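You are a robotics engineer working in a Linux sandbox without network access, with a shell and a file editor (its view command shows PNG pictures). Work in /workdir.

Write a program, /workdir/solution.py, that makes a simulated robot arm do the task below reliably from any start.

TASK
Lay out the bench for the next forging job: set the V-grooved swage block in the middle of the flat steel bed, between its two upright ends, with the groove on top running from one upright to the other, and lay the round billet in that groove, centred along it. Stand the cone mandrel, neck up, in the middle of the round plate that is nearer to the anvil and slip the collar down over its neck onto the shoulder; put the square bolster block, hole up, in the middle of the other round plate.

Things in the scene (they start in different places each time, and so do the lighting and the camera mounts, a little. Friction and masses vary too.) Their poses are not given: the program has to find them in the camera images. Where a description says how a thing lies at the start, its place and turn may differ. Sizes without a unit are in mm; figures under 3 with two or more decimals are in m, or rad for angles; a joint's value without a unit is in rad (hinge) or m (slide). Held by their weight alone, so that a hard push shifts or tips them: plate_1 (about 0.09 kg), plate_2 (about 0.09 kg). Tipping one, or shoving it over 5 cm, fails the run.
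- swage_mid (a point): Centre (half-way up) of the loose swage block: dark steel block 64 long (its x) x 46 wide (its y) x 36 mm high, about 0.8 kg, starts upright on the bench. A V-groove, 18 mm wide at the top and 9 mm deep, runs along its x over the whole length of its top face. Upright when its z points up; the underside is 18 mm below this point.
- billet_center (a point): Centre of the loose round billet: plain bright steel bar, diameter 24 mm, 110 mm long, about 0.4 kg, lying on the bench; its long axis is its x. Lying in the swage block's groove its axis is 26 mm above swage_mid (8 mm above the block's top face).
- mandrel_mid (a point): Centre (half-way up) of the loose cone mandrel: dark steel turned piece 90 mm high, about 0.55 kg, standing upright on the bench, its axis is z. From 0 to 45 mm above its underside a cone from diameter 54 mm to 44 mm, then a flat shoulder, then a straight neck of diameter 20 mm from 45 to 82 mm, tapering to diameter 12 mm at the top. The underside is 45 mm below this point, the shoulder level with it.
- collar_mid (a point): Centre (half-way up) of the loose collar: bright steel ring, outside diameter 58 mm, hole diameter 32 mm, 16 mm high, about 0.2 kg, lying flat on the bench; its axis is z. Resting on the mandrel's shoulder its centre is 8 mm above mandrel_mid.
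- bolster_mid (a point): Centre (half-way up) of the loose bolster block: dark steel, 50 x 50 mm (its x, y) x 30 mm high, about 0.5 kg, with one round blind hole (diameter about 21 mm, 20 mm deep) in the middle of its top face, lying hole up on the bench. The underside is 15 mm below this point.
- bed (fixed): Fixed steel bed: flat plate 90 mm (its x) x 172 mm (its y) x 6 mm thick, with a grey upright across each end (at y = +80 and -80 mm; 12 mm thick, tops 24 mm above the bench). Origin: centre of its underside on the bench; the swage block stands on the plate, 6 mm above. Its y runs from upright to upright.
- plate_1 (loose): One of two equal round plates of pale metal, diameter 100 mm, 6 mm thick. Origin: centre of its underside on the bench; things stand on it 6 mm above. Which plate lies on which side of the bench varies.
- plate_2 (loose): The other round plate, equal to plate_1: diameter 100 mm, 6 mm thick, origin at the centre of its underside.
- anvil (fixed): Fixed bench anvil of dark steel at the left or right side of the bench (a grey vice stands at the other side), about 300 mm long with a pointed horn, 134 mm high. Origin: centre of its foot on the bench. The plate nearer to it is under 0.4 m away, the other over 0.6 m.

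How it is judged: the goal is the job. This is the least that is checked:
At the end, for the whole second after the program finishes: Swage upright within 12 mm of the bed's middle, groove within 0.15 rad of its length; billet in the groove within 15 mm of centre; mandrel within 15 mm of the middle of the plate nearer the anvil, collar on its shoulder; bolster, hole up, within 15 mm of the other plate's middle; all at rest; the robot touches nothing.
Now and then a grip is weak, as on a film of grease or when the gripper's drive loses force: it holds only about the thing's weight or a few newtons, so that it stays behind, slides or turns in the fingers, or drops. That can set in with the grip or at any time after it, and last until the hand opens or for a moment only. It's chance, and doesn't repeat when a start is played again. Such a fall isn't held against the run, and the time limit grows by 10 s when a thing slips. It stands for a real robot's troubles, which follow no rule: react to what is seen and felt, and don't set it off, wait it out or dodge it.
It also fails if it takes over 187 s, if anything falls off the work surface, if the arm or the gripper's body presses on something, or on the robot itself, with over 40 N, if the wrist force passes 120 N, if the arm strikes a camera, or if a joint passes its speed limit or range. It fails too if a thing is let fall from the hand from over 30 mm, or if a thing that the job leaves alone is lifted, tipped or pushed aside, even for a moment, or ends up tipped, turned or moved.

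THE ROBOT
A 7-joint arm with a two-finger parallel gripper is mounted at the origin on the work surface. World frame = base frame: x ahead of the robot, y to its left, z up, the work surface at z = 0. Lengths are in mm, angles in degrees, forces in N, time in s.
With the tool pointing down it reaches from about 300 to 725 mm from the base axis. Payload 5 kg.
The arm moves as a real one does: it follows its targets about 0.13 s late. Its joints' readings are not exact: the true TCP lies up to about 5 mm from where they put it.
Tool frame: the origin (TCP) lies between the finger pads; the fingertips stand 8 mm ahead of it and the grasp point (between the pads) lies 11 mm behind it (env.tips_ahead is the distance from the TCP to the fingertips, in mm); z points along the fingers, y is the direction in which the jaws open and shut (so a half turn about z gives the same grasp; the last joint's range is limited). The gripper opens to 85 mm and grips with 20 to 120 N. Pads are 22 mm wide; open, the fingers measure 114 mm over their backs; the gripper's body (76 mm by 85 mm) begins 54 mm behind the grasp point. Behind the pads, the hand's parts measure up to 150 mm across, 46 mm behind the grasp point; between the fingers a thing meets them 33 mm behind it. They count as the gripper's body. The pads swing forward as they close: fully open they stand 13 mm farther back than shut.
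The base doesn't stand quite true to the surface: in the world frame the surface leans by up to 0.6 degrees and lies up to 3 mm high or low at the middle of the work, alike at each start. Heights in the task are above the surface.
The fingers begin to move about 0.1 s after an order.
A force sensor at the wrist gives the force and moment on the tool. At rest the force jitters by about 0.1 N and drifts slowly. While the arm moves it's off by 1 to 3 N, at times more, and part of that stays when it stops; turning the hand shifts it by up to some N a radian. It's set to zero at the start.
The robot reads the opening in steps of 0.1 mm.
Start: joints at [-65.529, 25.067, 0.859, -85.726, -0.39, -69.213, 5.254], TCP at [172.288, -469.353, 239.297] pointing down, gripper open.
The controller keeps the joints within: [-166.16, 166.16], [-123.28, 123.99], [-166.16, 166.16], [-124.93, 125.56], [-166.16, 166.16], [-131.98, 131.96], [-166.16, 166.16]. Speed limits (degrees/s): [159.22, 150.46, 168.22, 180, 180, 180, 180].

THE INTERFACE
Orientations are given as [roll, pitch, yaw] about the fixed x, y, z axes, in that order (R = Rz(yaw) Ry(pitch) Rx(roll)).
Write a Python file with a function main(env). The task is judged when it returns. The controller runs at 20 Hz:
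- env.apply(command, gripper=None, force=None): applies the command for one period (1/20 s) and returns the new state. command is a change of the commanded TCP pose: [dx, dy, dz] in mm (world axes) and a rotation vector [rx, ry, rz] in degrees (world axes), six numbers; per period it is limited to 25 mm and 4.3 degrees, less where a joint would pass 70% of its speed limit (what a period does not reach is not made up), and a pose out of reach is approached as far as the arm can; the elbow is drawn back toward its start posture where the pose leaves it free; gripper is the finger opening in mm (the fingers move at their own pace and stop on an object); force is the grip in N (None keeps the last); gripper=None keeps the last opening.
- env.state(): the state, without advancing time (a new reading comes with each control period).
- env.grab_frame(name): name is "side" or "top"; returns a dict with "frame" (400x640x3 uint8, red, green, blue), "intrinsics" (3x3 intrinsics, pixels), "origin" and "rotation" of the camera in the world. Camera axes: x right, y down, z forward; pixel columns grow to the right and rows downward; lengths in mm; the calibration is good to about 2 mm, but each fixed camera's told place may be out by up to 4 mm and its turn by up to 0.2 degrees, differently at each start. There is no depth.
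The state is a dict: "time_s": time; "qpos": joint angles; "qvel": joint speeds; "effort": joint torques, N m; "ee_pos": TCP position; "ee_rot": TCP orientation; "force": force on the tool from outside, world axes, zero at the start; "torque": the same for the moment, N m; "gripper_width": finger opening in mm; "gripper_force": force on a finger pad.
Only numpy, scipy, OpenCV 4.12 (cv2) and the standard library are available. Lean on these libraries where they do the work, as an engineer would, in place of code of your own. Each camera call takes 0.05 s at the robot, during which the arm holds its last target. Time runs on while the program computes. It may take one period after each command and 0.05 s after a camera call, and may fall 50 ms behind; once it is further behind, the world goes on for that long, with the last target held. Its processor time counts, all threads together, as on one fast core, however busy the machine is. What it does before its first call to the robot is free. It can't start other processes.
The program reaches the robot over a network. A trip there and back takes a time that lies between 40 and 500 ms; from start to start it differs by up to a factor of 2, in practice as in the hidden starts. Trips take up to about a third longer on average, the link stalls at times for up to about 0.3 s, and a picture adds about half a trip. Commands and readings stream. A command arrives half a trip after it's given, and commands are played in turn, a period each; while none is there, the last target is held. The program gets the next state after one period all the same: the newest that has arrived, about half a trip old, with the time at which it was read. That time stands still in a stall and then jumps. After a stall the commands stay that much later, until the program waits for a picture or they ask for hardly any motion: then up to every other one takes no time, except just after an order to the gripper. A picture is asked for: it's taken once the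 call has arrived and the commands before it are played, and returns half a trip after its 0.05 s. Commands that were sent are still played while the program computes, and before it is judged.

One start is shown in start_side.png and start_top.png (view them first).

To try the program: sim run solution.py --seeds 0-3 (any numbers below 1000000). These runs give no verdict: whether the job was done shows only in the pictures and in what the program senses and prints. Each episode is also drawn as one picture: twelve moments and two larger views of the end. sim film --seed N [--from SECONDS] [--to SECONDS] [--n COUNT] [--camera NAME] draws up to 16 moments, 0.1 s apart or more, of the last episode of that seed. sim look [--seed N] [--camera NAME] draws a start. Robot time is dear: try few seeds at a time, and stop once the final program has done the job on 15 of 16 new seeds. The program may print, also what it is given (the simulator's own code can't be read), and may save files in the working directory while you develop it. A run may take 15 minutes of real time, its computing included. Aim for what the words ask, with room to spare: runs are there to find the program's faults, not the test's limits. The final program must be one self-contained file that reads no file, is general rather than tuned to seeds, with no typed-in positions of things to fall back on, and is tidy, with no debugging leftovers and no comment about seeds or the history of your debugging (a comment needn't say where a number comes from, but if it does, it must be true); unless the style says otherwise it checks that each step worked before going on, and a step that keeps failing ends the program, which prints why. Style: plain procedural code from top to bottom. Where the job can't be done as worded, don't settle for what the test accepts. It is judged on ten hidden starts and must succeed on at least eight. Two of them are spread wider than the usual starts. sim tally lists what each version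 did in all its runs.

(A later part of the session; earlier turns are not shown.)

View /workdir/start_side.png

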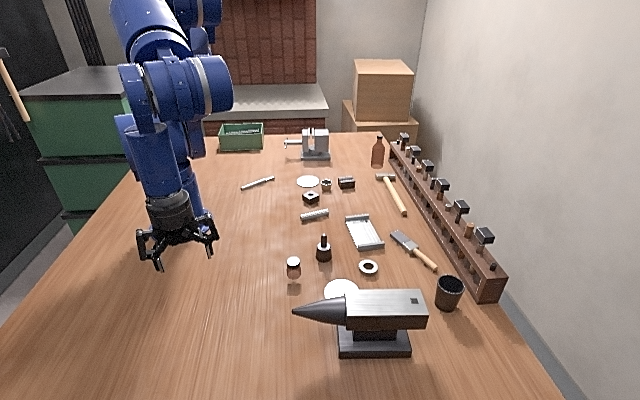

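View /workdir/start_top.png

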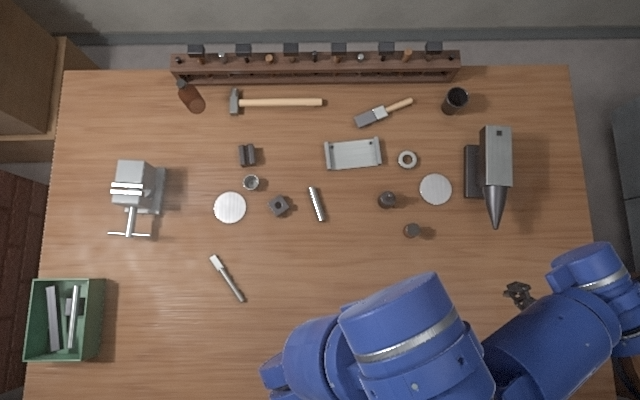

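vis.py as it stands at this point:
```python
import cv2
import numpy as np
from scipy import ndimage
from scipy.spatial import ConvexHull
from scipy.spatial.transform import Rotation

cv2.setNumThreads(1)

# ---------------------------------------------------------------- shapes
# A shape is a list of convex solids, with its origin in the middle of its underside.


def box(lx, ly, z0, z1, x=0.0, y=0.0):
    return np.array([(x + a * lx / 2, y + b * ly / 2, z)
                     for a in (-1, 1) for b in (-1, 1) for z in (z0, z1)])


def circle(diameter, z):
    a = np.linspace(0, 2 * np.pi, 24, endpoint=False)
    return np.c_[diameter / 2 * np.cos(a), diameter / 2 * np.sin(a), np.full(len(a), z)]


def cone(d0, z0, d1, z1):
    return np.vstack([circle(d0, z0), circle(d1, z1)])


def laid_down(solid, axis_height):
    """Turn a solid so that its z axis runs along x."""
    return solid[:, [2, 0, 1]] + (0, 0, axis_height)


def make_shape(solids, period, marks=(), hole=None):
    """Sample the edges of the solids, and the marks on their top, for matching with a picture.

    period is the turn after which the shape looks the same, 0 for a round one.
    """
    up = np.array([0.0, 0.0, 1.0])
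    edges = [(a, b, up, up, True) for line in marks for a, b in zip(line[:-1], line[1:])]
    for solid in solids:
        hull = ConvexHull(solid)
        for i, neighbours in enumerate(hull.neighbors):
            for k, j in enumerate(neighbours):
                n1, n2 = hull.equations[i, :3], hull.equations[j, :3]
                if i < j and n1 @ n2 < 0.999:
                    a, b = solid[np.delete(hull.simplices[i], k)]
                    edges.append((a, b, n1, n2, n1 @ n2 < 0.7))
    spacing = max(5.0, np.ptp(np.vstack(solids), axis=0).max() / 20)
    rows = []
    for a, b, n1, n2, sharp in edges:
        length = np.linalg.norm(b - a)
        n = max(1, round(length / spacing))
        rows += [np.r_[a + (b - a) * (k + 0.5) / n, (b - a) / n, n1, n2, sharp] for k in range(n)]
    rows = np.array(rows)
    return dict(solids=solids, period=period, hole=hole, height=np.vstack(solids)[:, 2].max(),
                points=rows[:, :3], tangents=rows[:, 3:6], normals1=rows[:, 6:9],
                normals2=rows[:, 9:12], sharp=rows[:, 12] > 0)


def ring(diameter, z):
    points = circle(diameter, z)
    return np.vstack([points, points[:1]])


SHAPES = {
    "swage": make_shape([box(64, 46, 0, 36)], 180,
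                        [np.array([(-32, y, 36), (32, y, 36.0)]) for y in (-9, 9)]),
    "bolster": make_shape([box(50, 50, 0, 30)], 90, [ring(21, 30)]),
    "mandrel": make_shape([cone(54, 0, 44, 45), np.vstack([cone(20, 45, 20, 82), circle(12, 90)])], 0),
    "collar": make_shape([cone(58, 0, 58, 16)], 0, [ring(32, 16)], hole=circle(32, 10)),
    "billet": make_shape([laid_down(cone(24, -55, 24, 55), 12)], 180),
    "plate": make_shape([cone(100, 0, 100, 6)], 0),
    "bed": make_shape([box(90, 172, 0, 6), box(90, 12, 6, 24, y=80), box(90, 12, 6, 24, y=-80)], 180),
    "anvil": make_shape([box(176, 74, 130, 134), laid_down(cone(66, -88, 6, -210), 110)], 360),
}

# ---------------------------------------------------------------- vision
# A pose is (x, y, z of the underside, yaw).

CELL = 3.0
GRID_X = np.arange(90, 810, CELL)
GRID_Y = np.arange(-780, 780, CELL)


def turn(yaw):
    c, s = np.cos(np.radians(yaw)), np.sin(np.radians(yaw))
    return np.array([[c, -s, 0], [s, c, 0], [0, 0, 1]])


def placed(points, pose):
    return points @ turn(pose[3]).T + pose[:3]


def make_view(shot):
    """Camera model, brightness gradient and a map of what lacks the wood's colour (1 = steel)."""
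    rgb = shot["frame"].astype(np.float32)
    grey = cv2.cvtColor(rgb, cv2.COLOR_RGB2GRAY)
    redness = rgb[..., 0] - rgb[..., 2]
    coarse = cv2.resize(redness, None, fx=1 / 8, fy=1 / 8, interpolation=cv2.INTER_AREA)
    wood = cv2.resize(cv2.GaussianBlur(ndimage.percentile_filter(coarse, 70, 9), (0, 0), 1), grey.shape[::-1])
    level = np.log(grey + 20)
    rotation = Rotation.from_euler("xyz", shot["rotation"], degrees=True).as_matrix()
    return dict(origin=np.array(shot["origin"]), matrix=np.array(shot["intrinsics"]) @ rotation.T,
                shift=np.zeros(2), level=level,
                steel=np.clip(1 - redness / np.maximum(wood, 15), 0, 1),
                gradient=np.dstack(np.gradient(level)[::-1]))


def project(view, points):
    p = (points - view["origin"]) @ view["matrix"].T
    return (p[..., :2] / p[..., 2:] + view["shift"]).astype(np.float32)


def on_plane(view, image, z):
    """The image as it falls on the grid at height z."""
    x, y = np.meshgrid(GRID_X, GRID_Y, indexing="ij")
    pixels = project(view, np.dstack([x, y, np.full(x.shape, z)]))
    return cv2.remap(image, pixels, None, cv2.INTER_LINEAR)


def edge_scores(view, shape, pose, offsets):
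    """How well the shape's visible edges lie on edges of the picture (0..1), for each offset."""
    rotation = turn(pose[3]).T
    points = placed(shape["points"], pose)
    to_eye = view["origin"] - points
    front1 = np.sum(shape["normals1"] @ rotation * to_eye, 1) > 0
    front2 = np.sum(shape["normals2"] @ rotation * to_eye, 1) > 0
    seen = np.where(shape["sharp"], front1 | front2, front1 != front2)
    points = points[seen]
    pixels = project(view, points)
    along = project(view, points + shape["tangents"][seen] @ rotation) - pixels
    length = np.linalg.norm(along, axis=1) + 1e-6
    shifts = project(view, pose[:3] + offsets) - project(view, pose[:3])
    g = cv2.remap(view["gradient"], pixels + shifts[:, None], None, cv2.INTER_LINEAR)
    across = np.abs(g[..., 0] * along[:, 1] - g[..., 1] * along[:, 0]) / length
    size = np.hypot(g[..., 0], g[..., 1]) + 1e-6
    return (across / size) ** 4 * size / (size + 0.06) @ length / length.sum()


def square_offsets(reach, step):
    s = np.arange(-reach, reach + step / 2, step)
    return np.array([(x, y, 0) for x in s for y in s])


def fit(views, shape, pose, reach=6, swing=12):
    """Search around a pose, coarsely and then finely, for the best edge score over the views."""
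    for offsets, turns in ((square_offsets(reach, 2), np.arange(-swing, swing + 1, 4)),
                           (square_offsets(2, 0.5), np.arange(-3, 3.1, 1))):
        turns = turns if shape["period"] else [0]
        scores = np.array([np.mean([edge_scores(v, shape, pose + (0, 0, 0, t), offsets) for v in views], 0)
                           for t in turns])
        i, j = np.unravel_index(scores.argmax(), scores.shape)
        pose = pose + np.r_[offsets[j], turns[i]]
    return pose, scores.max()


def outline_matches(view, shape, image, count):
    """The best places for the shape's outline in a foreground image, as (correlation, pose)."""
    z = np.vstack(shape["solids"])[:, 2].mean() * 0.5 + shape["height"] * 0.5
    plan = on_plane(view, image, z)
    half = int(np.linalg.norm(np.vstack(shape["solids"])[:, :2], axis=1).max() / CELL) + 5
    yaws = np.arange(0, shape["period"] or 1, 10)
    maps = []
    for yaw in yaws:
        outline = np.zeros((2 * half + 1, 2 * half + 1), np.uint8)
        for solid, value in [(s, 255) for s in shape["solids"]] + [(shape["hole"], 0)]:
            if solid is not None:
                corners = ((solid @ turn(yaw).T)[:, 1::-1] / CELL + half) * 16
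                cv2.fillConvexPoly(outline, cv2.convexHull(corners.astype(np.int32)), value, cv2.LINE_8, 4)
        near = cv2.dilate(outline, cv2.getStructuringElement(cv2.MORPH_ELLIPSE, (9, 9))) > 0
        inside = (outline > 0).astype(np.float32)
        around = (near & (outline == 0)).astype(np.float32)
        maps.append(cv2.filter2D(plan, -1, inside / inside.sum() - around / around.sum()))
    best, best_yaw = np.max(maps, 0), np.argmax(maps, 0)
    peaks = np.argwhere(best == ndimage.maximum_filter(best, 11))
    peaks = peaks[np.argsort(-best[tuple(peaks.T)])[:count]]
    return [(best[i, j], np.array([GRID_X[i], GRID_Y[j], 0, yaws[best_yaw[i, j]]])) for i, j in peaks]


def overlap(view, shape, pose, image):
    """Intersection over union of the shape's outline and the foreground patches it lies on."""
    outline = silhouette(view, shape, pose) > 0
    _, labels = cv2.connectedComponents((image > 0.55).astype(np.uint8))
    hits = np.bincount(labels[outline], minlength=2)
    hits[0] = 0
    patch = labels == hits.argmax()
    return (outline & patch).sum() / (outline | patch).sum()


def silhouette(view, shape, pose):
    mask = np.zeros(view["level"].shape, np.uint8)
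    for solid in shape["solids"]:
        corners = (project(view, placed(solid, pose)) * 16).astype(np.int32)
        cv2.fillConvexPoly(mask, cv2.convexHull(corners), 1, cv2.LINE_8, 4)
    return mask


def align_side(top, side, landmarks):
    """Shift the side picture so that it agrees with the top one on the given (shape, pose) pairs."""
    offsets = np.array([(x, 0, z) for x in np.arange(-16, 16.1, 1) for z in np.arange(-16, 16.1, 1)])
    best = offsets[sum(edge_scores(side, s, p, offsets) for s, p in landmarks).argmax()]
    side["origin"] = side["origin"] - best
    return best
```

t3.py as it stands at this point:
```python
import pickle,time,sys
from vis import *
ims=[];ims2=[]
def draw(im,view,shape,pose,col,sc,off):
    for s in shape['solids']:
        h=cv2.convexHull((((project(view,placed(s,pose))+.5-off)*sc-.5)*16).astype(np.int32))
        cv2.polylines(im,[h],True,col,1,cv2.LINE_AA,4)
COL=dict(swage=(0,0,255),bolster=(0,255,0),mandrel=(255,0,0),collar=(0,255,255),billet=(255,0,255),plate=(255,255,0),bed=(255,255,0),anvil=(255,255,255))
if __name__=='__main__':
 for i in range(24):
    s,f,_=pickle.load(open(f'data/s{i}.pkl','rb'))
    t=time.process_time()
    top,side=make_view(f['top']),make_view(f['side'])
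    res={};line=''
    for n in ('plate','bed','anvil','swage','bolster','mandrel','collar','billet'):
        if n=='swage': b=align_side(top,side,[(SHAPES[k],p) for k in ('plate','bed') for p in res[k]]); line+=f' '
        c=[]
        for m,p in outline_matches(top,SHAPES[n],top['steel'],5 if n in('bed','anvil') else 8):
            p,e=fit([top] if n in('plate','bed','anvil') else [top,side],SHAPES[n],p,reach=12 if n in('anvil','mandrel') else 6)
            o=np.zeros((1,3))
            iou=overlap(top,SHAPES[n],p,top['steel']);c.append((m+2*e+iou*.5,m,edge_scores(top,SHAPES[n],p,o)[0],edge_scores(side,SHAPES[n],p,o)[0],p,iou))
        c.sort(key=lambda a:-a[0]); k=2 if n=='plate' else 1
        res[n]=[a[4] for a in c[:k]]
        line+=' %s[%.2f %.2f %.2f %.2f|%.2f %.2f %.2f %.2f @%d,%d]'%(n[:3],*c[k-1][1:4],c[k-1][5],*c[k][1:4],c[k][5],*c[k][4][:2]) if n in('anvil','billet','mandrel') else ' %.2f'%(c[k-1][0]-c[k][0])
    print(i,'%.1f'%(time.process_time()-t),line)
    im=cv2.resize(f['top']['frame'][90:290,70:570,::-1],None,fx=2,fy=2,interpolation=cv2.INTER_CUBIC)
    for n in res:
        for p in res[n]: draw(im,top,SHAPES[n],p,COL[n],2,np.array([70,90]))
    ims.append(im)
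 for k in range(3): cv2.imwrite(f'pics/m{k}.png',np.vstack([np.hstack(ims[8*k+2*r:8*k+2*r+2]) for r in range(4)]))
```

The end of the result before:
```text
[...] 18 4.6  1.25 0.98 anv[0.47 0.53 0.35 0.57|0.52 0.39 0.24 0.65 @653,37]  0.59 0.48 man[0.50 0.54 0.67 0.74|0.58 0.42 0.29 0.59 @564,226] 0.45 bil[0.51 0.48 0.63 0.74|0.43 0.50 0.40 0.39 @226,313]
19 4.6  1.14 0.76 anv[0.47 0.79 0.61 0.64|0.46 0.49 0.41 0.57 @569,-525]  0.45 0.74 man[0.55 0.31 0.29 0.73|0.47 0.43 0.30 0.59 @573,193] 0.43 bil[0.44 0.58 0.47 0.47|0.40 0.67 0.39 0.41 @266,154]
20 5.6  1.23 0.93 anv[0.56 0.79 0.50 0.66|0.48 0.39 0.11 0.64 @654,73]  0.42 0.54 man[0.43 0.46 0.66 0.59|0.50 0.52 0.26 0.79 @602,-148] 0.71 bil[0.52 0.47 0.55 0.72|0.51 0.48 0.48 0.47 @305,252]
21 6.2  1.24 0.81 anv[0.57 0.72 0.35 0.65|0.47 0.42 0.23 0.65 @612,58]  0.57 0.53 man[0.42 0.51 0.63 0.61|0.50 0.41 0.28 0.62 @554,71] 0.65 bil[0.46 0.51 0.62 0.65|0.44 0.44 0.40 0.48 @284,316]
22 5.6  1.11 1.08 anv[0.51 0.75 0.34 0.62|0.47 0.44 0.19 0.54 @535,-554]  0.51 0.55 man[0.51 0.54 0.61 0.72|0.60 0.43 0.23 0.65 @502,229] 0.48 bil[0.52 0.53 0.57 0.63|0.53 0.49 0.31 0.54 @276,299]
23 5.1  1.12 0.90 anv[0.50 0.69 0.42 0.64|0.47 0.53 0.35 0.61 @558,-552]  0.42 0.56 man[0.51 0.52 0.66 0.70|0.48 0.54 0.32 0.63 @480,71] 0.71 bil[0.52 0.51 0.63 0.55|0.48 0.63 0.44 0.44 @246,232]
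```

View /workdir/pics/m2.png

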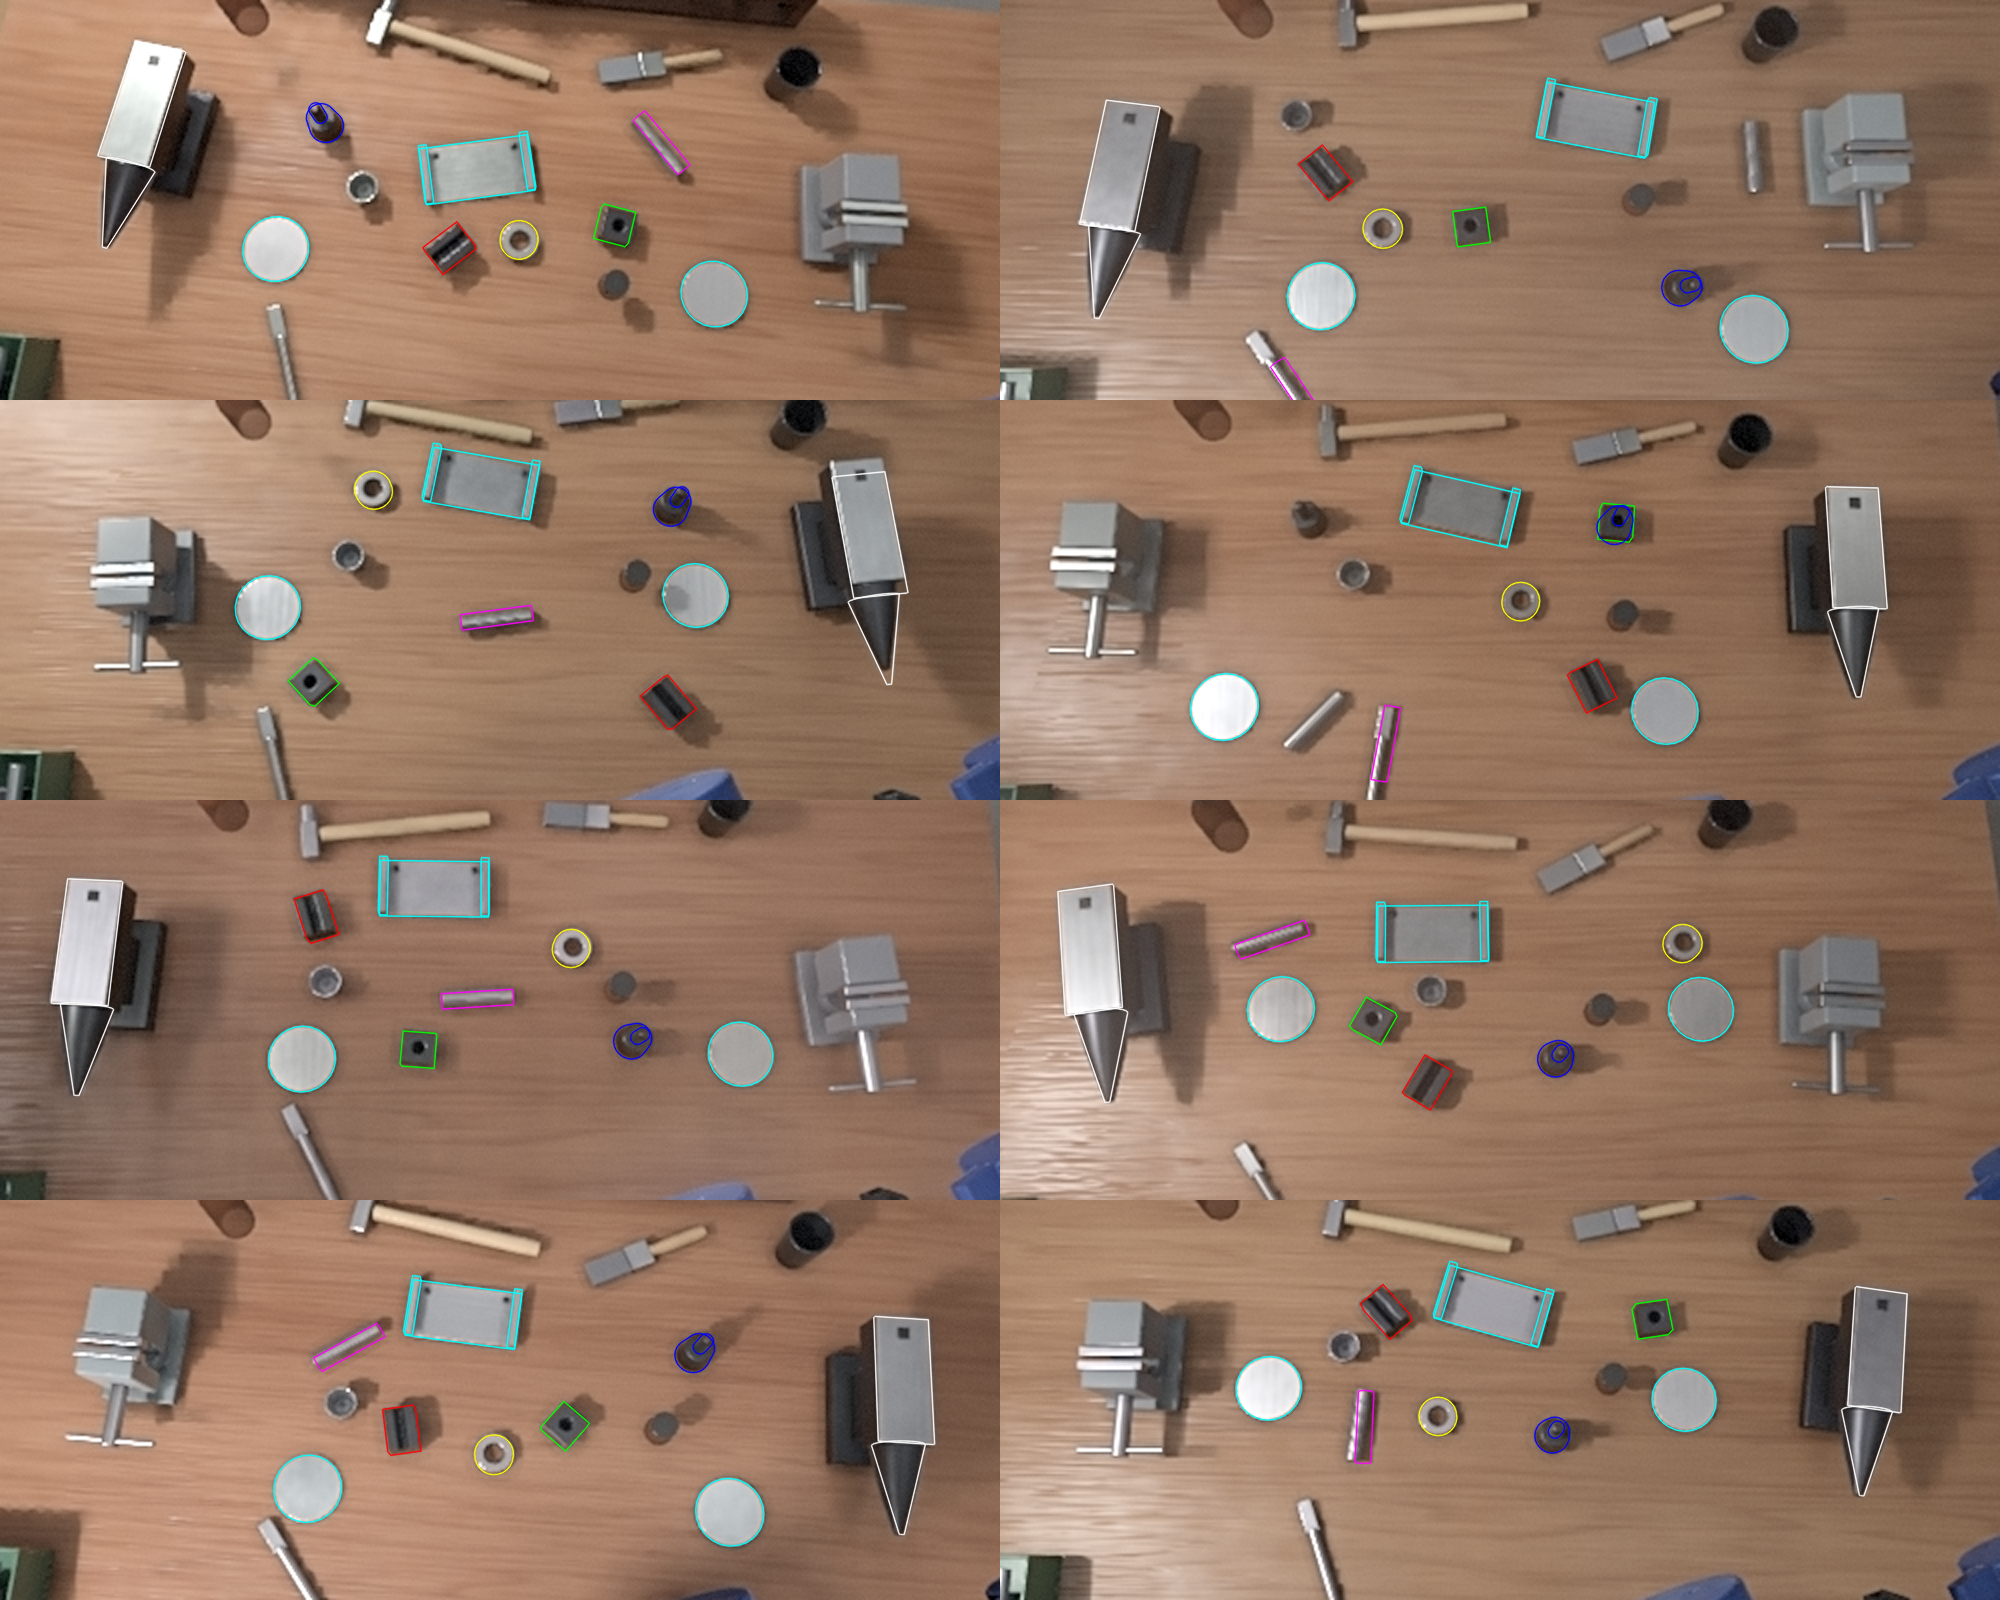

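```bash
cd /workdir; cat > exp.py <<'E'
import numpy as np
def main(env):
    s=env.state(); p=np.array(s['ee_pos'],float); 
    log=[]
    def go(t,n,g=None,pr=False):
        nonlocal p
        t=np.array(t,float);a=p.copy()
        for k in range(1,n+1):
            u=k/n; q=a+(t-a)*(3*u*u-2*u**3)
            s=env.apply(np.r_[q-p,0,0,0],g,40); p=q
            if pr and k%2==0: print('%.2f'%s['time_s'],np.round(p,1),np.round(s['ee_pos'],1),np.round(s['force'],1),round(s['gripper_width'],1),round(s['gripper_force'],1))
        return s
    def touch():
        nonlocal p
        f0=env.state()['force'][2]
        for k in range(200):
            s=env.apply([0,0,-.3,0,0,0]);p=p+[0,0,-.3]
            log.append(('%.2f'%s['time_s'],round(p[2],2),round(s['ee_pos'][2],2),round(s['force'][2]-f0,1)))
            if s['force'][2]-f0>4:break
        for k in range(10):
            s=env.apply([0]*6);log.append(('%.2f'%s['time_s'],round(p[2],2),round(s['ee_pos'][2],2),round(s['force'][2]-f0,1)))
        print(' '.join('%s/%s/%s/%s'%l for l in log[-16:]));print(np.round(s['ee_pos'],1),np.round(s['ee_rot'],2),s['gripper_width'],np.round(s['force'],1))
    go([300,-300,30],24,0,True); go(p,16,None,True)
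    touch(); go([300,-300,15],12,85); go(p,16,None,True); touch()
    go([300,-300,20],12,50); go(p,10); touch()
    go([300,-300,30],12,0);go([340,0,22],30);go(p,10);touch()
E
sim run exp.py --seeds 0-1
python3 - <<'E'
s=open('vis.py').read()
s=s.replace('''    z = np.vstack(shape["solids"])[:, 2].mean() * 0.5 + shape["height"] * 0.5
''','''    z = shape["middle"]
''')
s=s.replace('''hole=hole, height''','''hole=hole, middle=max(solids, key=lambda s: ConvexHull(s).volume)[:, 2].max() * 0.85, height''')
s=s.replace('''    return dict(origin=''','''    steel = np.clip(1 - redness / np.maximum(wood, 15), 0, 1)
    return dict(origin=''')
s=s.replace('''                steel=np.clip(1 - redness / np.maximum(wood, 15), 0, 1),
                gradient=np.dstack(np.gradient(level)[::-1]))''','''                steel=steel, overhead=rotation[2, 2] < -0.9,
                gradient=np.dstack(np.gradient(level)[::-1] + np.gradient(steel)[::-1]))''')
s=s.replace('''    return (across / size) ** 4 * size / (size + 0.06) @ length / length.sum()
''','''    scores = (across / size) ** 4 * size / (size + 0.06) @ length / length.sum()
    if colour and view["overhead"] and pose[2] == 0:
        rim = length * (front1 != front2)[seen]
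        normal = along[:, ::-1] * (1, -1) / length[:, None]
        inward = normal * np.sign(np.sum(normal * (pixels.mean(0) - pixels), 1))[:, None]
        scores += 4 * (g[..., 2] * inward[:, 0] + g[..., 3] * inward[:, 1]) @ rim / rim.sum()
    return scores
''').replace("def edge_scores(view, shape, pose, offsets)","def edge_scores(view, shape, pose, offsets, colour=True)")
s+='''

def likeness(top, name, pose):
    """Cues besides the edges that tell a part from its lookalikes."""
    if name == "billet":
        beyond = [[(end * x, 0, 12) for x in (63, 67, 71)] for end in (-1, 1)]
        steel = cv2.remap(top["steel"], project(top, placed(np.array(beyond), pose)), None, cv2.INTER_LINEAR)
        return -1.5*steel.mean(1).max()
    if name in ("swage", "bolster", "mandrel"):
        inside = silhouette(top, SHAPES[name], pose)
        around = cv2.dilate(inside, np.ones((15, 15), np.uint8)) > inside
        return np.clip(np.median(top["level"][around]) - np.median(top["level"][inside > 0]), -0.4, 0.4)
    return 0
'''
open('vis.py','w').write(s)
s=open('t3.py').read()
s=s.replace("iou=overlap(top,SHAPES[n],p,top['steel']);c.append((m+2*e+iou*.5,m,","iou=likeness(top,n,p);c.append((m+2*e+iou,m,").replace("SHAPES[n],p,o)","SHAPES[n],p,o,False)").replace("if n in('anvil','billet','mandrel') else ' %.2f'%(c[k-1][0]-c[k][0])","+' =%.2f,%.2f'%(c[k-1][0],c[k-1][0]-c[k][0]) if n in('billet','mandrel') else ' %.2f,%.2f'%(c[k-1][0],c[k-1][0]-c[k][0])")
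open('t3.py','w').write(s)
E
OMP_NUM_THREADS=1 python3 t3.py
```

```text
seed 0: ran (21.87 s)
  peaks (forces smoothed over 0.04 s; joint_speed as a share of its limit): {'wrist_N': 109.16, 'joint_speed': 0.36}
  printed:
    0.01 [ 174.7 -465.7  234.7] [ 172.2 -469.   238.8] [-0.3 -0.   0.1] 85.4 0.0
    0.12 [ 181.7 -456.5  223.3] [ 172.2 -469.   238.8] [ 0.2  0.  -0. ] 85.4 0.0
    0.21 [ 192.2 -442.6  206.2] [ 172.2 -469.   238.8] [ 0.  -0.4  0.2] 84.0 0.0
    0.27 [ 205.3 -425.2  184.6] [ 172.9 -468.6  237.6] [-0.6 -0.7  0.8] 76.6 0.0
    0.42 [ 220.3 -405.4  160.2] [ 183.  -456.3  219.8] [-0.9 -0.6  1.1] 54.1 0.0
    0.50 [ 236.1 -384.5  134.4] [ 189.5 -445.8  208.5] [-0.4  0.4  0.4] 42.6 0.0
    0.62 [ 251.9 -363.6  108.5] [ 204.5 -429.4  188.3] [-1.2 -0.2  0.1] 22.9 0.0
    0.71 [ 266.9 -343.8   84.1] [ 216.7 -414.1  170.9] [-1.4 -0.7  0.8] 9.8 0.0
    0.82 [ 280.  -326.4   62.6] [ 235.5 -389.5  141.8] [-1.  -0.4  0.2] 0.0 0.0
    0.91 [ 290.5 -312.5   45.5] [ 249.1 -371.6  120. ] [-0.1 -0.5 -0.9] 0.0 0.0
    1.02 [ 297.5 -303.3   34.1] [ 267.  -347.6   90.8] [ 1.6  0.9 -0.4] 0.0 0.0
    1.12 [ 300. -300.   30.] [ 280.4 -329.2   68.6] [-0.   0.8 -0.4] 0.0 0.0
    1.23 [ 300. -300.   30.] [ 291.1 -314.2   50.4] [ 0.5  0.5 -0.4] 0.0 0.0
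    1.31 [ 300. -300.   30.] [ 297.3 -305.    39.4] [-0.8  0.9 -0.8] 0.0 0.0
    1.42 [ 300. -300.   30.] [ 300.9 -299.3   32.1] [ 0.1  0.9 -0.9] 0.0 0.0
    1.50 [ 300. -300.   30.] [ 300.9 -299.7   31.2] [-0.   0.4 -0.3] 0.0 0.0
    1.62 [ 300. -300.   30.] [ 299.7 -301.    31.5] [-0.1  0.   0.1] 0.0 0.0
    1.73 [ 300. -300.   30.] [ 299.1 -301.2   31.7] [-0.   0.3 -0.3] 0.0 0.0
    1.82 [ 300. -300.   30.] [ 299.  -300.7   31.3] [0.2 0.1 0.1] 0.0 0.0
    1.92 [ 300. -300.   30.] [ 298.7 -299.9   30.6] [ 0.3 -0.   0.1] 0.0 0.0
    5.08/11.1/13.47/-0.2 5.11/10.8/13.26/0.1 5.17/10.5/12.87/-0.1 5.22/10.2/12.57/-0.1 5.26/9.9/12.37/0.1 5.32/9.6/12.11/21.8 5.38/9.6/12.07/34.8 5.42/9.6/12.04/39.3 5.46/9.6/12.02/43.8 5.53/9.6/11.96/57.9 5.58/9.6/11.91/68.7 5.61/9.6/11.9/73.3 5.67/9.6/11.89/73.9 5.72/9.6/11.91/72.0 5.77/9.6/11.9/71.4 5.83/9.6/11.9/72.3
    [ 300.1 -300.4   11.9] [ 1.7999e+02  1.0000e-02 -6.9850e+01] 0.0 [-3.8 16.5 72.4]
    6.51 [ 300. -300.   15.] [ 300.8 -301.    12.1] [-0.4 -0.1  0. ] 56.8 0.0
    6.62 [ 300. -300.   15.] [ 300.8 -300.6   12.1] [ 0.3  0.1 -0. ] 72.3 0.0
    6.72 [ 300. -300.   15.] [ 299.3 -300.1   12.6] [-0.2 -0.1  0.1] 84.5 0.0
    6.83 [ 300. -300.   15.] [ 299.2 -300.3   13.9] [0.2 0.2 0. ] 85.0 0.0
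    6.92 [ 300. -300.   15.] [ 299.7 -300.3   14.7] [-0.3  0.1  0.1] 85.0 0.0
    7.01 [ 300. -300.   15.] [ 299.8 -300.2   15.1] [-0.1 -0.1  0.1] 85.0 0.0
    7.12 [ 300. -300.   15.] [ 299.9 -300.    15.2] [-0.3 -0.1 -0.1] 85.0 0.0
    7.22 [ 300. -300.   15.] [ 300.4 -300.2   15.4] [-0.2  0.2 -0.2] 85.0 0.0
    10.07/-2.1/0.44/0.4 10.12/-2.4/0.09/0.2 10.17/-2.7/-0.15/0.4 10.22/-3.0/-0.44/0.3 10.26/-3.3/-0.69/0.3 10.32/-3.6/-0.98/23.4 10.38/-3.6/-1.06/36.4 10.43/-3.6/-1.08/39.8 10.46/-3.6/-1.09/44.1 10.49/-3.6/-1.13/51.0 10.57/-3.6/-1.24/71.7 10.62/-3.6/-1.26/76.5 10.68/-3.6/-1.27/77.1 10.72/-3.6/-1.25/77.1 10.74/-3.6/-1.26/77.4 10.82/-3.6/-1.26/77.6
    [ 299.8 -300.6   -1.3] [ 1.7997e+02 -3.0000e-02 -6.9830e+01] 85.02 [-5.5  8.3 77.4]
    13.91/8.0/10.86/0.5 13.97/7.7/10.4/0.5 14.02/7.4/9.99/0.4 14.07/7.1/9.54/0.2 14.12/6.8/9.27/0.2 14.18/6.5/9.03/24.3 14.22/6.5/8.98/35.5 14.27/6.5/8.97/37.7 14.32/6.5/8.93/45.7 14.38/6.5/8.87/59.1 14.43/6.5/8.83/70.1 14.47/6.5/8.81/74.3 14.53/6.5/8.81/74.8 14.57/6.5/8.81/75.1 14.60/6.5/8.79/75.0 14.66/6.5/8.81/75.0
    [ 300.1 -300.6    8.8] [ 1.7999e+02 -2.0000e-02 -6.9830e+01] 50.05 [-3.2 11.6 74.9]
    19.62/7.9/10.32/0.3 19.66/7.6/10.07/0.3 19.72/7.3/9.72/0.5 19.77/7.0/9.37/0.3 19.82/6.7/9.12/0.5 19.87/6.4/8.9/28.8 19.92/6.4/8.82/47.9 19.98/6.4/8.8/52.8 19.99/6.4/8.79/54.3 20.07/6.4/8.76/62.4 20.11/6.4/8.68/81.4 20.17/6.4/8.59/105.9 20.21/6.4/8.58/107.7 20.27/6.4/8.57/108.1 20.32/6.4/8.57/108.5 20.38/6.4/8.58/108.3
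    [340.1  -0.4   8.6] [-1.7998e+02  4.0000e-02 -6.9860e+01] 0.0 [ -9.2  11.8 108.2]
seed 1: ran (21.7 s)
  peaks (forces smoothed over 0.04 s; joint_speed as a share of its limit): {'wrist_N': 104.35, 'joint_speed': 0.36}
  printed:
    0.03 [ 174.7 -465.7  234.7] [ 172.2 -469.   238.8] [ 0.2 -0.  -0.2] 85.4 0.0
    0.13 [ 181.7 -456.5  223.3] [ 172.2 -469.   238.8] [ 0.   0.  -0.1] 85.4 0.0
    0.23 [ 192.2 -442.6  206.1] [ 172.5 -468.7  238.2] [-0.2 -0.4  0.8] 78.8 0.0
    0.32 [ 205.3 -425.2  184.6] [ 176.2 -466.2  232.5] [-0.4 -0.9  1.5] 67.5 0.0
    0.41 [ 220.3 -405.4  160.2] [ 181.7 -456.8  221.6] [-0.4 -0.1  1. ] 54.1 0.0
    0.52 [ 236.1 -384.5  134.4] [ 192.2 -443.9  205.1] [-1.   0.2  1.1] 37.4 0.0
    0.62 [ 251.9 -363.6  108.5] [ 206.4 -425.7  184.7] [-0.5  0.6  0.2] 20.1 0.0
    0.73 [ 266.9 -343.8   84.1] [ 223.4 -404.6  160.7] [-0.4  0.4 -1.2] 3.4 0.0
    0.82 [ 280.  -326.4   62.6] [ 238.4 -385.3  137.4] [-0.3 -0.1 -0.1] 0.0 0.0
    0.93 [ 290.5 -312.5   45.5] [ 255.6 -362.2  109.2] [-0.7  0.3 -0.4] 0.0 0.0
    1.03 [ 297.5 -303.3   34.1] [ 270.4 -342.2   84.8] [-0.4 -0.4  0.8] 0.0 0.0
    1.12 [ 300. -300.   30.] [ 281.2 -327.2   66.8] [-0.3  0.1 -0.6] 0.0 0.0
    1.23 [ 300. -300.   30.] [ 293.  -310.4   46.6] [ 0.   0.7 -0.5] 0.0 0.0
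    1.33 [ 300. -300.   30.] [ 299.  -301.3   35.6] [ 0.9  0.8 -0.2] 0.0 0.0
    1.43 [ 300. -300.   30.] [ 300.9 -298.7   31.4] [ 1.1  0.7 -0.7] 0.0 0.0
    1.53 [ 300. -300.   30.] [ 300.1 -299.9   31.3] [-0.3  0.2  0.2] 0.0 0.0
    1.63 [ 300. -300.   30.] [ 299.3 -300.6   31.5] [0.  0.5 0.1] 0.0 0.0
    1.73 [ 300. -300.   30.] [ 298.9 -300.7   31.6] [ 0.  -0.1  0.2] 0.0 0.0
    1.82 [ 300. -300.   30.] [ 298.3 -300.3   31. ] [-0.1  0.2  0.1] 0.0 0.0
    1.93 [ 300. -300.   30.] [ 297.9 -299.4   30.2] [ 0.3 -0.  -0.2] 0.0 0.0
    5.03/11.4/13.68/0.5 5.08/11.1/13.32/0.5 5.13/10.8/13.02/0.5 5.18/10.5/12.73/0.7 5.23/10.2/12.42/0.5 5.28/9.9/12.16/12.6 5.33/9.9/12.08/30.9 5.36/9.9/12.05/35.3 5.41/9.9/12.04/39.6 5.47/9.9/12.0/50.3 5.53/9.9/11.95/62.3 5.58/9.9/11.94/64.9 5.63/9.9/11.94/63.2 5.68/9.9/11.95/61.9 5.72/9.9/11.94/62.2 5.78/9.9/11.94/62.9
    [ 300.1 -300.4   11.9] [ 1.7999e+02  1.0000e-02 -6.9850e+01] 0.0 [-3.6 14.8 62.7]
    6.47 [ 300. -300.   15.] [ 300.9 -300.8   12.2] [0.2 0.2 0.2] 61.7 0.0
    6.58 [ 300. -300.   15.] [ 299.9 -300.3   12.3] [-0.2  0.2  0.2] 76.8 0.0
    6.68 [ 300. -300.   15.] [ 299.  -300.2   13. ] [-0.2 -0.1 -0.2] 84.9 0.0
    6.77 [ 300. -300.   15.] [ 299.3 -300.1   13.9] [ 0.1 -0.   0.2] 85.0 0.0
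    6.88 [ 300. -300.   15.] [ 299.7 -300.2   14.9] [0.1 0.4 0. ] 85.0 0.0
    6.96 [ 300. -300.   15.] [ 299.8 -300.1   15.2] [-0.   0.4  0. ] 85.0 0.0
    7.08 [ 300. -300.   15.] [ 300.5 -300.3   15.4] [0.1 0.  0.4] 85.0 0.0
    7.17 [ 300. -300.   15.] [ 300.7 -300.3   15.4] [ 0.1 -0.  -0. ] 85.0 0.0
    9.98/-1.8/0.52/0.1 10.03/-2.1/0.21/0.1 10.08/-2.4/-0.09/0.4 10.12/-2.7/-0.28/0.0 10.18/-3.0/-0.62/0.4 10.22/-3.3/-0.89/9.4 10.28/-3.3/-1.02/30.5 10.32/-3.3/-1.06/37.7 10.38/-3.3/-1.1/43.3 10.42/-3.3/-1.13/50.2 10.48/-3.3/-1.2/65.2 10.53/-3.3/-1.22/67.5 10.58/-3.3/-1.22/68.1 10.63/-3.3/-1.22/68.1 10.67/-3.3/-1.22/68.5 10.73/-3.3/-1.22/68.4
    [ 299.8 -300.5   -1.2] [ 1.7997e+02 -2.0000e-02 -6.9830e+01] 85.02 [-4.8  7.1 68.4]
    13.82/8.0/10.5/-0.3 13.88/7.7/10.07/0.2 13.91/7.4/9.88/0.1 13.98/7.1/9.38/0.4 14.02/6.8/9.19/1.4 14.07/6.5/9.0/29.7 14.12/6.5/8.98/36.7 14.18/6.5/8.96/40.8 14.23/6.5/8.91/51.6 14.28/6.5/8.85/62.6 14.33/6.5/8.81/72.9 14.36/6.5/8.81/74.0 14.43/6.5/8.81/74.0 14.48/6.5/8.81/74.3 14.53/6.5/8.81/74.4 14.58/6.5/8.81/74.5
    [ 300.1 -300.6    8.8] [ 1.7999e+02 -2.0000e-02 -6.9800e+01] 50.05 [-3.2 11.4 74.4]
    19.48/8.2/10.43/-0.1 19.53/7.9/10.13/0.2 19.58/7.6/9.83/0.2 19.63/7.3/9.53/-0.0 19.68/7.0/9.23/-0.0 19.73/6.7/8.96/14.7 19.78/6.7/8.83/44.0 19.82/6.7/8.81/50.1 19.88/6.7/8.79/54.8 19.93/6.7/8.77/60.2 19.98/6.7/8.75/64.1 20.03/6.7/8.74/68.0 20.07/6.7/8.73/69.1 20.12/6.7/8.73/69.6 20.18/6.7/8.73/69.5 20.23/6.7/8.73/69.9
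    [ 3.402e+02 -3.000e-01  8.700e+00] [-1.7997e+02  5.0000e-02 -6.9870e+01] 0.0 [-8.7  6.4 70. ]
seed 0 drawn, picture: /workdir/pics/film_26_0.png
seed 1 drawn, picture: /workdir/pics/film_26_1.png
2 run
0 5.3  3.59,1.68 3.01,1.11 3.01,1.04  2.59,0.62 2.75,0.67 man[0.52 0.56 0.62 0.40|0.57 0.30 0.24 0.21 @637,-278] =2.52,0.76 2.19,0.48 bil[0.49 0.42 0.59 -0.22|0.40 0.36 0.34 -0.09 @724,54] =1.80,0.47
1 4.6  3.58,1.48 3.10,1.22 2.53,0.36  2.53,0.46 2.72,0.65 man[0.52 0.47 0.66 0.40|0.59 0.37 0.25 0.27 @554,228] =2.49,0.55 2.45,0.69 bil[0.54 0.61 0.42 -0.12|0.41 0.25 0.40 -0.10 @667,86] =2.12,0.80
2 4.5  3.65,1.76 2.92,1.22 2.83,0.70  2.80,0.53 2.85,0.57 man[0.50 0.54 0.67 0.40|0.55 0.39 0.26 0.40 @642,279] =2.50,0.41 2.36,0.51 bil[0.49 0.53 0.55 -0.28|0.40 0.37 0.44 -0.01 @720,-41] =1.76,0.23
3 5.2  3.73,1.91 2.82,1.16 3.06,1.18  2.85,0.61 2.93,0.66 man[0.49 0.59 0.61 0.40|0.58 0.39 0.30 0.40 @620,284] =2.47,0.29 2.56,0.71 bil[0.49 0.51 0.70 -0.24|0.44 0.39 0.36 -0.19 @771,-183] =2.02,0.66
4 5.0  3.59,1.73 2.91,1.17 2.91,0.91  2.69,0.62 2.83,0.81 man[0.49 0.62 0.64 0.40|0.57 0.41 0.19 0.40 @660,201] =2.55,0.55 2.62,0.85 bil[0.53 0.51 0.54 -0.17|0.47 0.42 0.28 -0.17 @786,236] =2.02,0.57
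5 4.6  3.87,1.95 2.92,1.00 3.37,1.45  2.67,0.35 2.90,0.60 man[0.47 0.48 0.66 0.40|0.56 0.40 0.25 0.40 @511,24] =2.38,0.27 2.53,0.76 bil[0.52 0.59 0.49 -0.37|0.40 0.38 0.42 -0.07 @674,-28] =1.72,0.26
6 4.9  3.58,1.76 2.83,1.19 2.77,0.91  2.48,0.41 2.69,0.72 man[0.42 0.47 0.52 0.40|0.45 0.31 0.33 0.40 @625,-321] =2.18,0.33 2.08,0.44 bil[0.49 0.64 0.53 -0.21|0.36 0.47 0.52 -0.04 @681,175] =2.01,0.61
7 5.7  3.78,1.83 2.93,1.03 3.01,0.66  2.80,0.62 2.87,0.69 man[0.51 0.53 0.66 0.40|0.56 0.41 0.28 0.40 @658,195] =2.48,0.44 2.53,0.71 bil[0.51 0.54 0.52 -0.36|0.39 0.31 0.37 -0.03 @711,19] =1.78,0.42
8 6.9  3.80,1.84 2.98,1.21 3.09,0.71  2.74,0.67 2.85,0.60 man[0.50 0.58 0.56 0.40|0.60 0.32 0.24 0.34 @477,-191] =2.46,0.46 2.72,1.00 bil[0.56 0.44 0.44 -0.19|0.42 0.38 0.31 -0.21 @801,-173] =1.91,0.66
9 5.2  3.38,1.47 2.87,1.11 2.97,0.81  2.66,0.58 2.80,0.55 man[0.47 0.55 0.64 0.40|0.54 0.30 0.30 0.40 @634,-254] =2.43,0.44 2.53,0.89 bil[0.51 0.59 0.39 -0.18|0.48 0.53 0.28 -0.26 @803,257] =1.94,0.47
10 4.8  3.64,1.83 2.73,0.97 2.84,0.60  2.66,0.66 2.55,0.49 man[0.43 0.43 0.49 0.38|0.51 0.32 0.23 0.33 @677,215] =2.06,0.24 2.52,0.92 bil[0.54 0.42 0.34 -0.16|0.45 0.36 0.39 -0.16 @805,-168] =1.59,0.17
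11 4.5  3.37,1.45 2.92,1.24 2.83,0.56  2.69,0.62 2.74,0.56 man[0.51 0.49 0.57 0.40|0.57 0.41 0.24 0.33 @521,195] =2.36,0.41 2.37,0.82 bil[0.48 0.49 0.45 -0.38|0.43 0.47 0.31 -0.12 @788,352] =1.58,0.09
12 5.1  3.36,1.16 3.15,1.31 3.14,0.70  2.74,0.69 2.61,0.39 man[0.52 0.47 0.66 0.40|0.46 0.33 0.33 0.40 @567,-227] =2.48,0.56 2.43,0.72 bil[0.53 0.63 0.59 -0.09|0.41 0.42 0.44 -0.13 @699,33] =2.33,0.84
13 5.5  3.70,1.69 2.97,1.19 2.29,0.10  2.46,0.57 2.48,0.58 man[0.45 0.45 0.66 0.40|0.54 0.36 0.27 0.08 @540,220] =2.31,0.62 2.59,0.84 bil[0.52 0.56 0.52 -0.30|0.39 0.41 0.42 -0.02 @677,-12] =1.90,0.41
14 4.7  3.75,1.72 2.99,1.20 3.21,0.73  2.67,0.52 2.66,0.60 man[0.49 0.55 0.67 0.40|0.56 0.40 0.28 0.40 @472,-30] =2.51,0.47 2.63,0.94 bil[0.52 0.61 0.61 -0.23|0.42 0.28 0.48 -0.12 @774,-169] =2.09,0.62
15 5.4  3.33,1.38 2.77,1.11 2.71,0.56  2.41,0.42 2.64,0.54 man[0.42 0.47 0.60 0.40|0.45 0.29 0.35 0.39 @618,-171] =2.25,0.40 2.42,0.88 bil[0.44 0.52 0.57 -0.38|0.38 0.41 0.28 -0.03 @655,76] =1.59,0.23
16 5.9  3.61,1.62 2.95,1.10 3.24,0.74  2.75,0.53 2.67,0.52 man[0.44 0.57 0.69 0.40|0.53 0.36 0.43 0.40 @519,-195] =2.47,0.34 2.32,0.67 bil[0.50 0.46 0.43 -0.44|0.40 0.38 0.38 -0.51 @776,-192] =1.54,0.59
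17 5.4  3.84,1.97 2.96,1.15 2.85,0.48  2.60,0.53 2.56,0.51 man[0.44 0.43 0.66 0.40|0.49 0.25 0.39 0.33 @481,51] =2.26,0.42 2.44,0.84 bil[0.50 0.39 0.24 -0.16|0.39 0.39 0.43 -0.06 @666,-71] =1.51,0.07
18 4.9  3.68,1.76 3.02,1.28 2.92,0.60  2.86,0.64 2.85,0.49 man[0.49 0.55 0.68 0.40|0.59 0.37 0.23 0.33 @373,282] =2.56,0.54 2.37,0.45 bil[0.51 0.50 0.63 -0.25|0.40 0.32 0.44 -0.01 @702,109] =1.95,0.46
19 5.3  3.73,1.78 2.67,0.91 2.94,0.74  2.53,0.52 2.84,0.83 man[0.53 0.30 0.33 0.40|0.43 0.37 0.39 0.40 @514,-209] =2.00,0.06 2.24,0.47 bil[0.46 0.45 0.52 -0.26|0.39 0.35 0.37 -0.40 @786,-200] =1.61,0.53
20 5.5  3.38,1.45 3.03,1.15 3.16,1.19  2.66,0.52 2.71,0.52 man[0.43 0.46 0.66 0.36|0.57 0.35 0.35 0.25 @440,91] =2.23,0.30 2.60,0.86 bil[0.52 0.45 0.58 -0.30|0.50 0.49 0.34 -0.11 @795,271] =1.82,0.15
21 5.6  3.29,1.62 2.66,0.95 2.89,0.92  2.58,0.62 2.55,0.56 man[0.42 0.51 0.63 0.40|0.41 0.37 0.37 0.40 @525,-184] =2.28,0.41 2.42,0.82 bil[0.46 0.48 0.63 -0.26|0.43 0.35 0.35 -0.47 @749,-151] =1.79,0.79
22 7.4  3.75,1.90 3.04,1.35 2.95,0.87  2.66,0.61 2.81,0.64 man[0.51 0.53 0.62 0.40|0.58 0.32 0.23 0.35 @493,-101] =2.48,0.56 2.32,0.58 bil[0.52 0.54 0.55 -0.40|0.42 0.41 0.35 -0.05 @670,137] =1.70,0.21
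23 6.8  3.71,1.76 2.89,1.20 2.81,0.51  2.70,0.43 2.92,0.75 man[0.51 0.52 0.66 0.40|0.55 0.31 0.26 0.40 @649,-260] =2.48,0.48 2.57,0.82 bil[0.52 0.51 0.54 -0.16|0.39 0.35 0.51 -0.10 @672,70] =1.99,0.54
```

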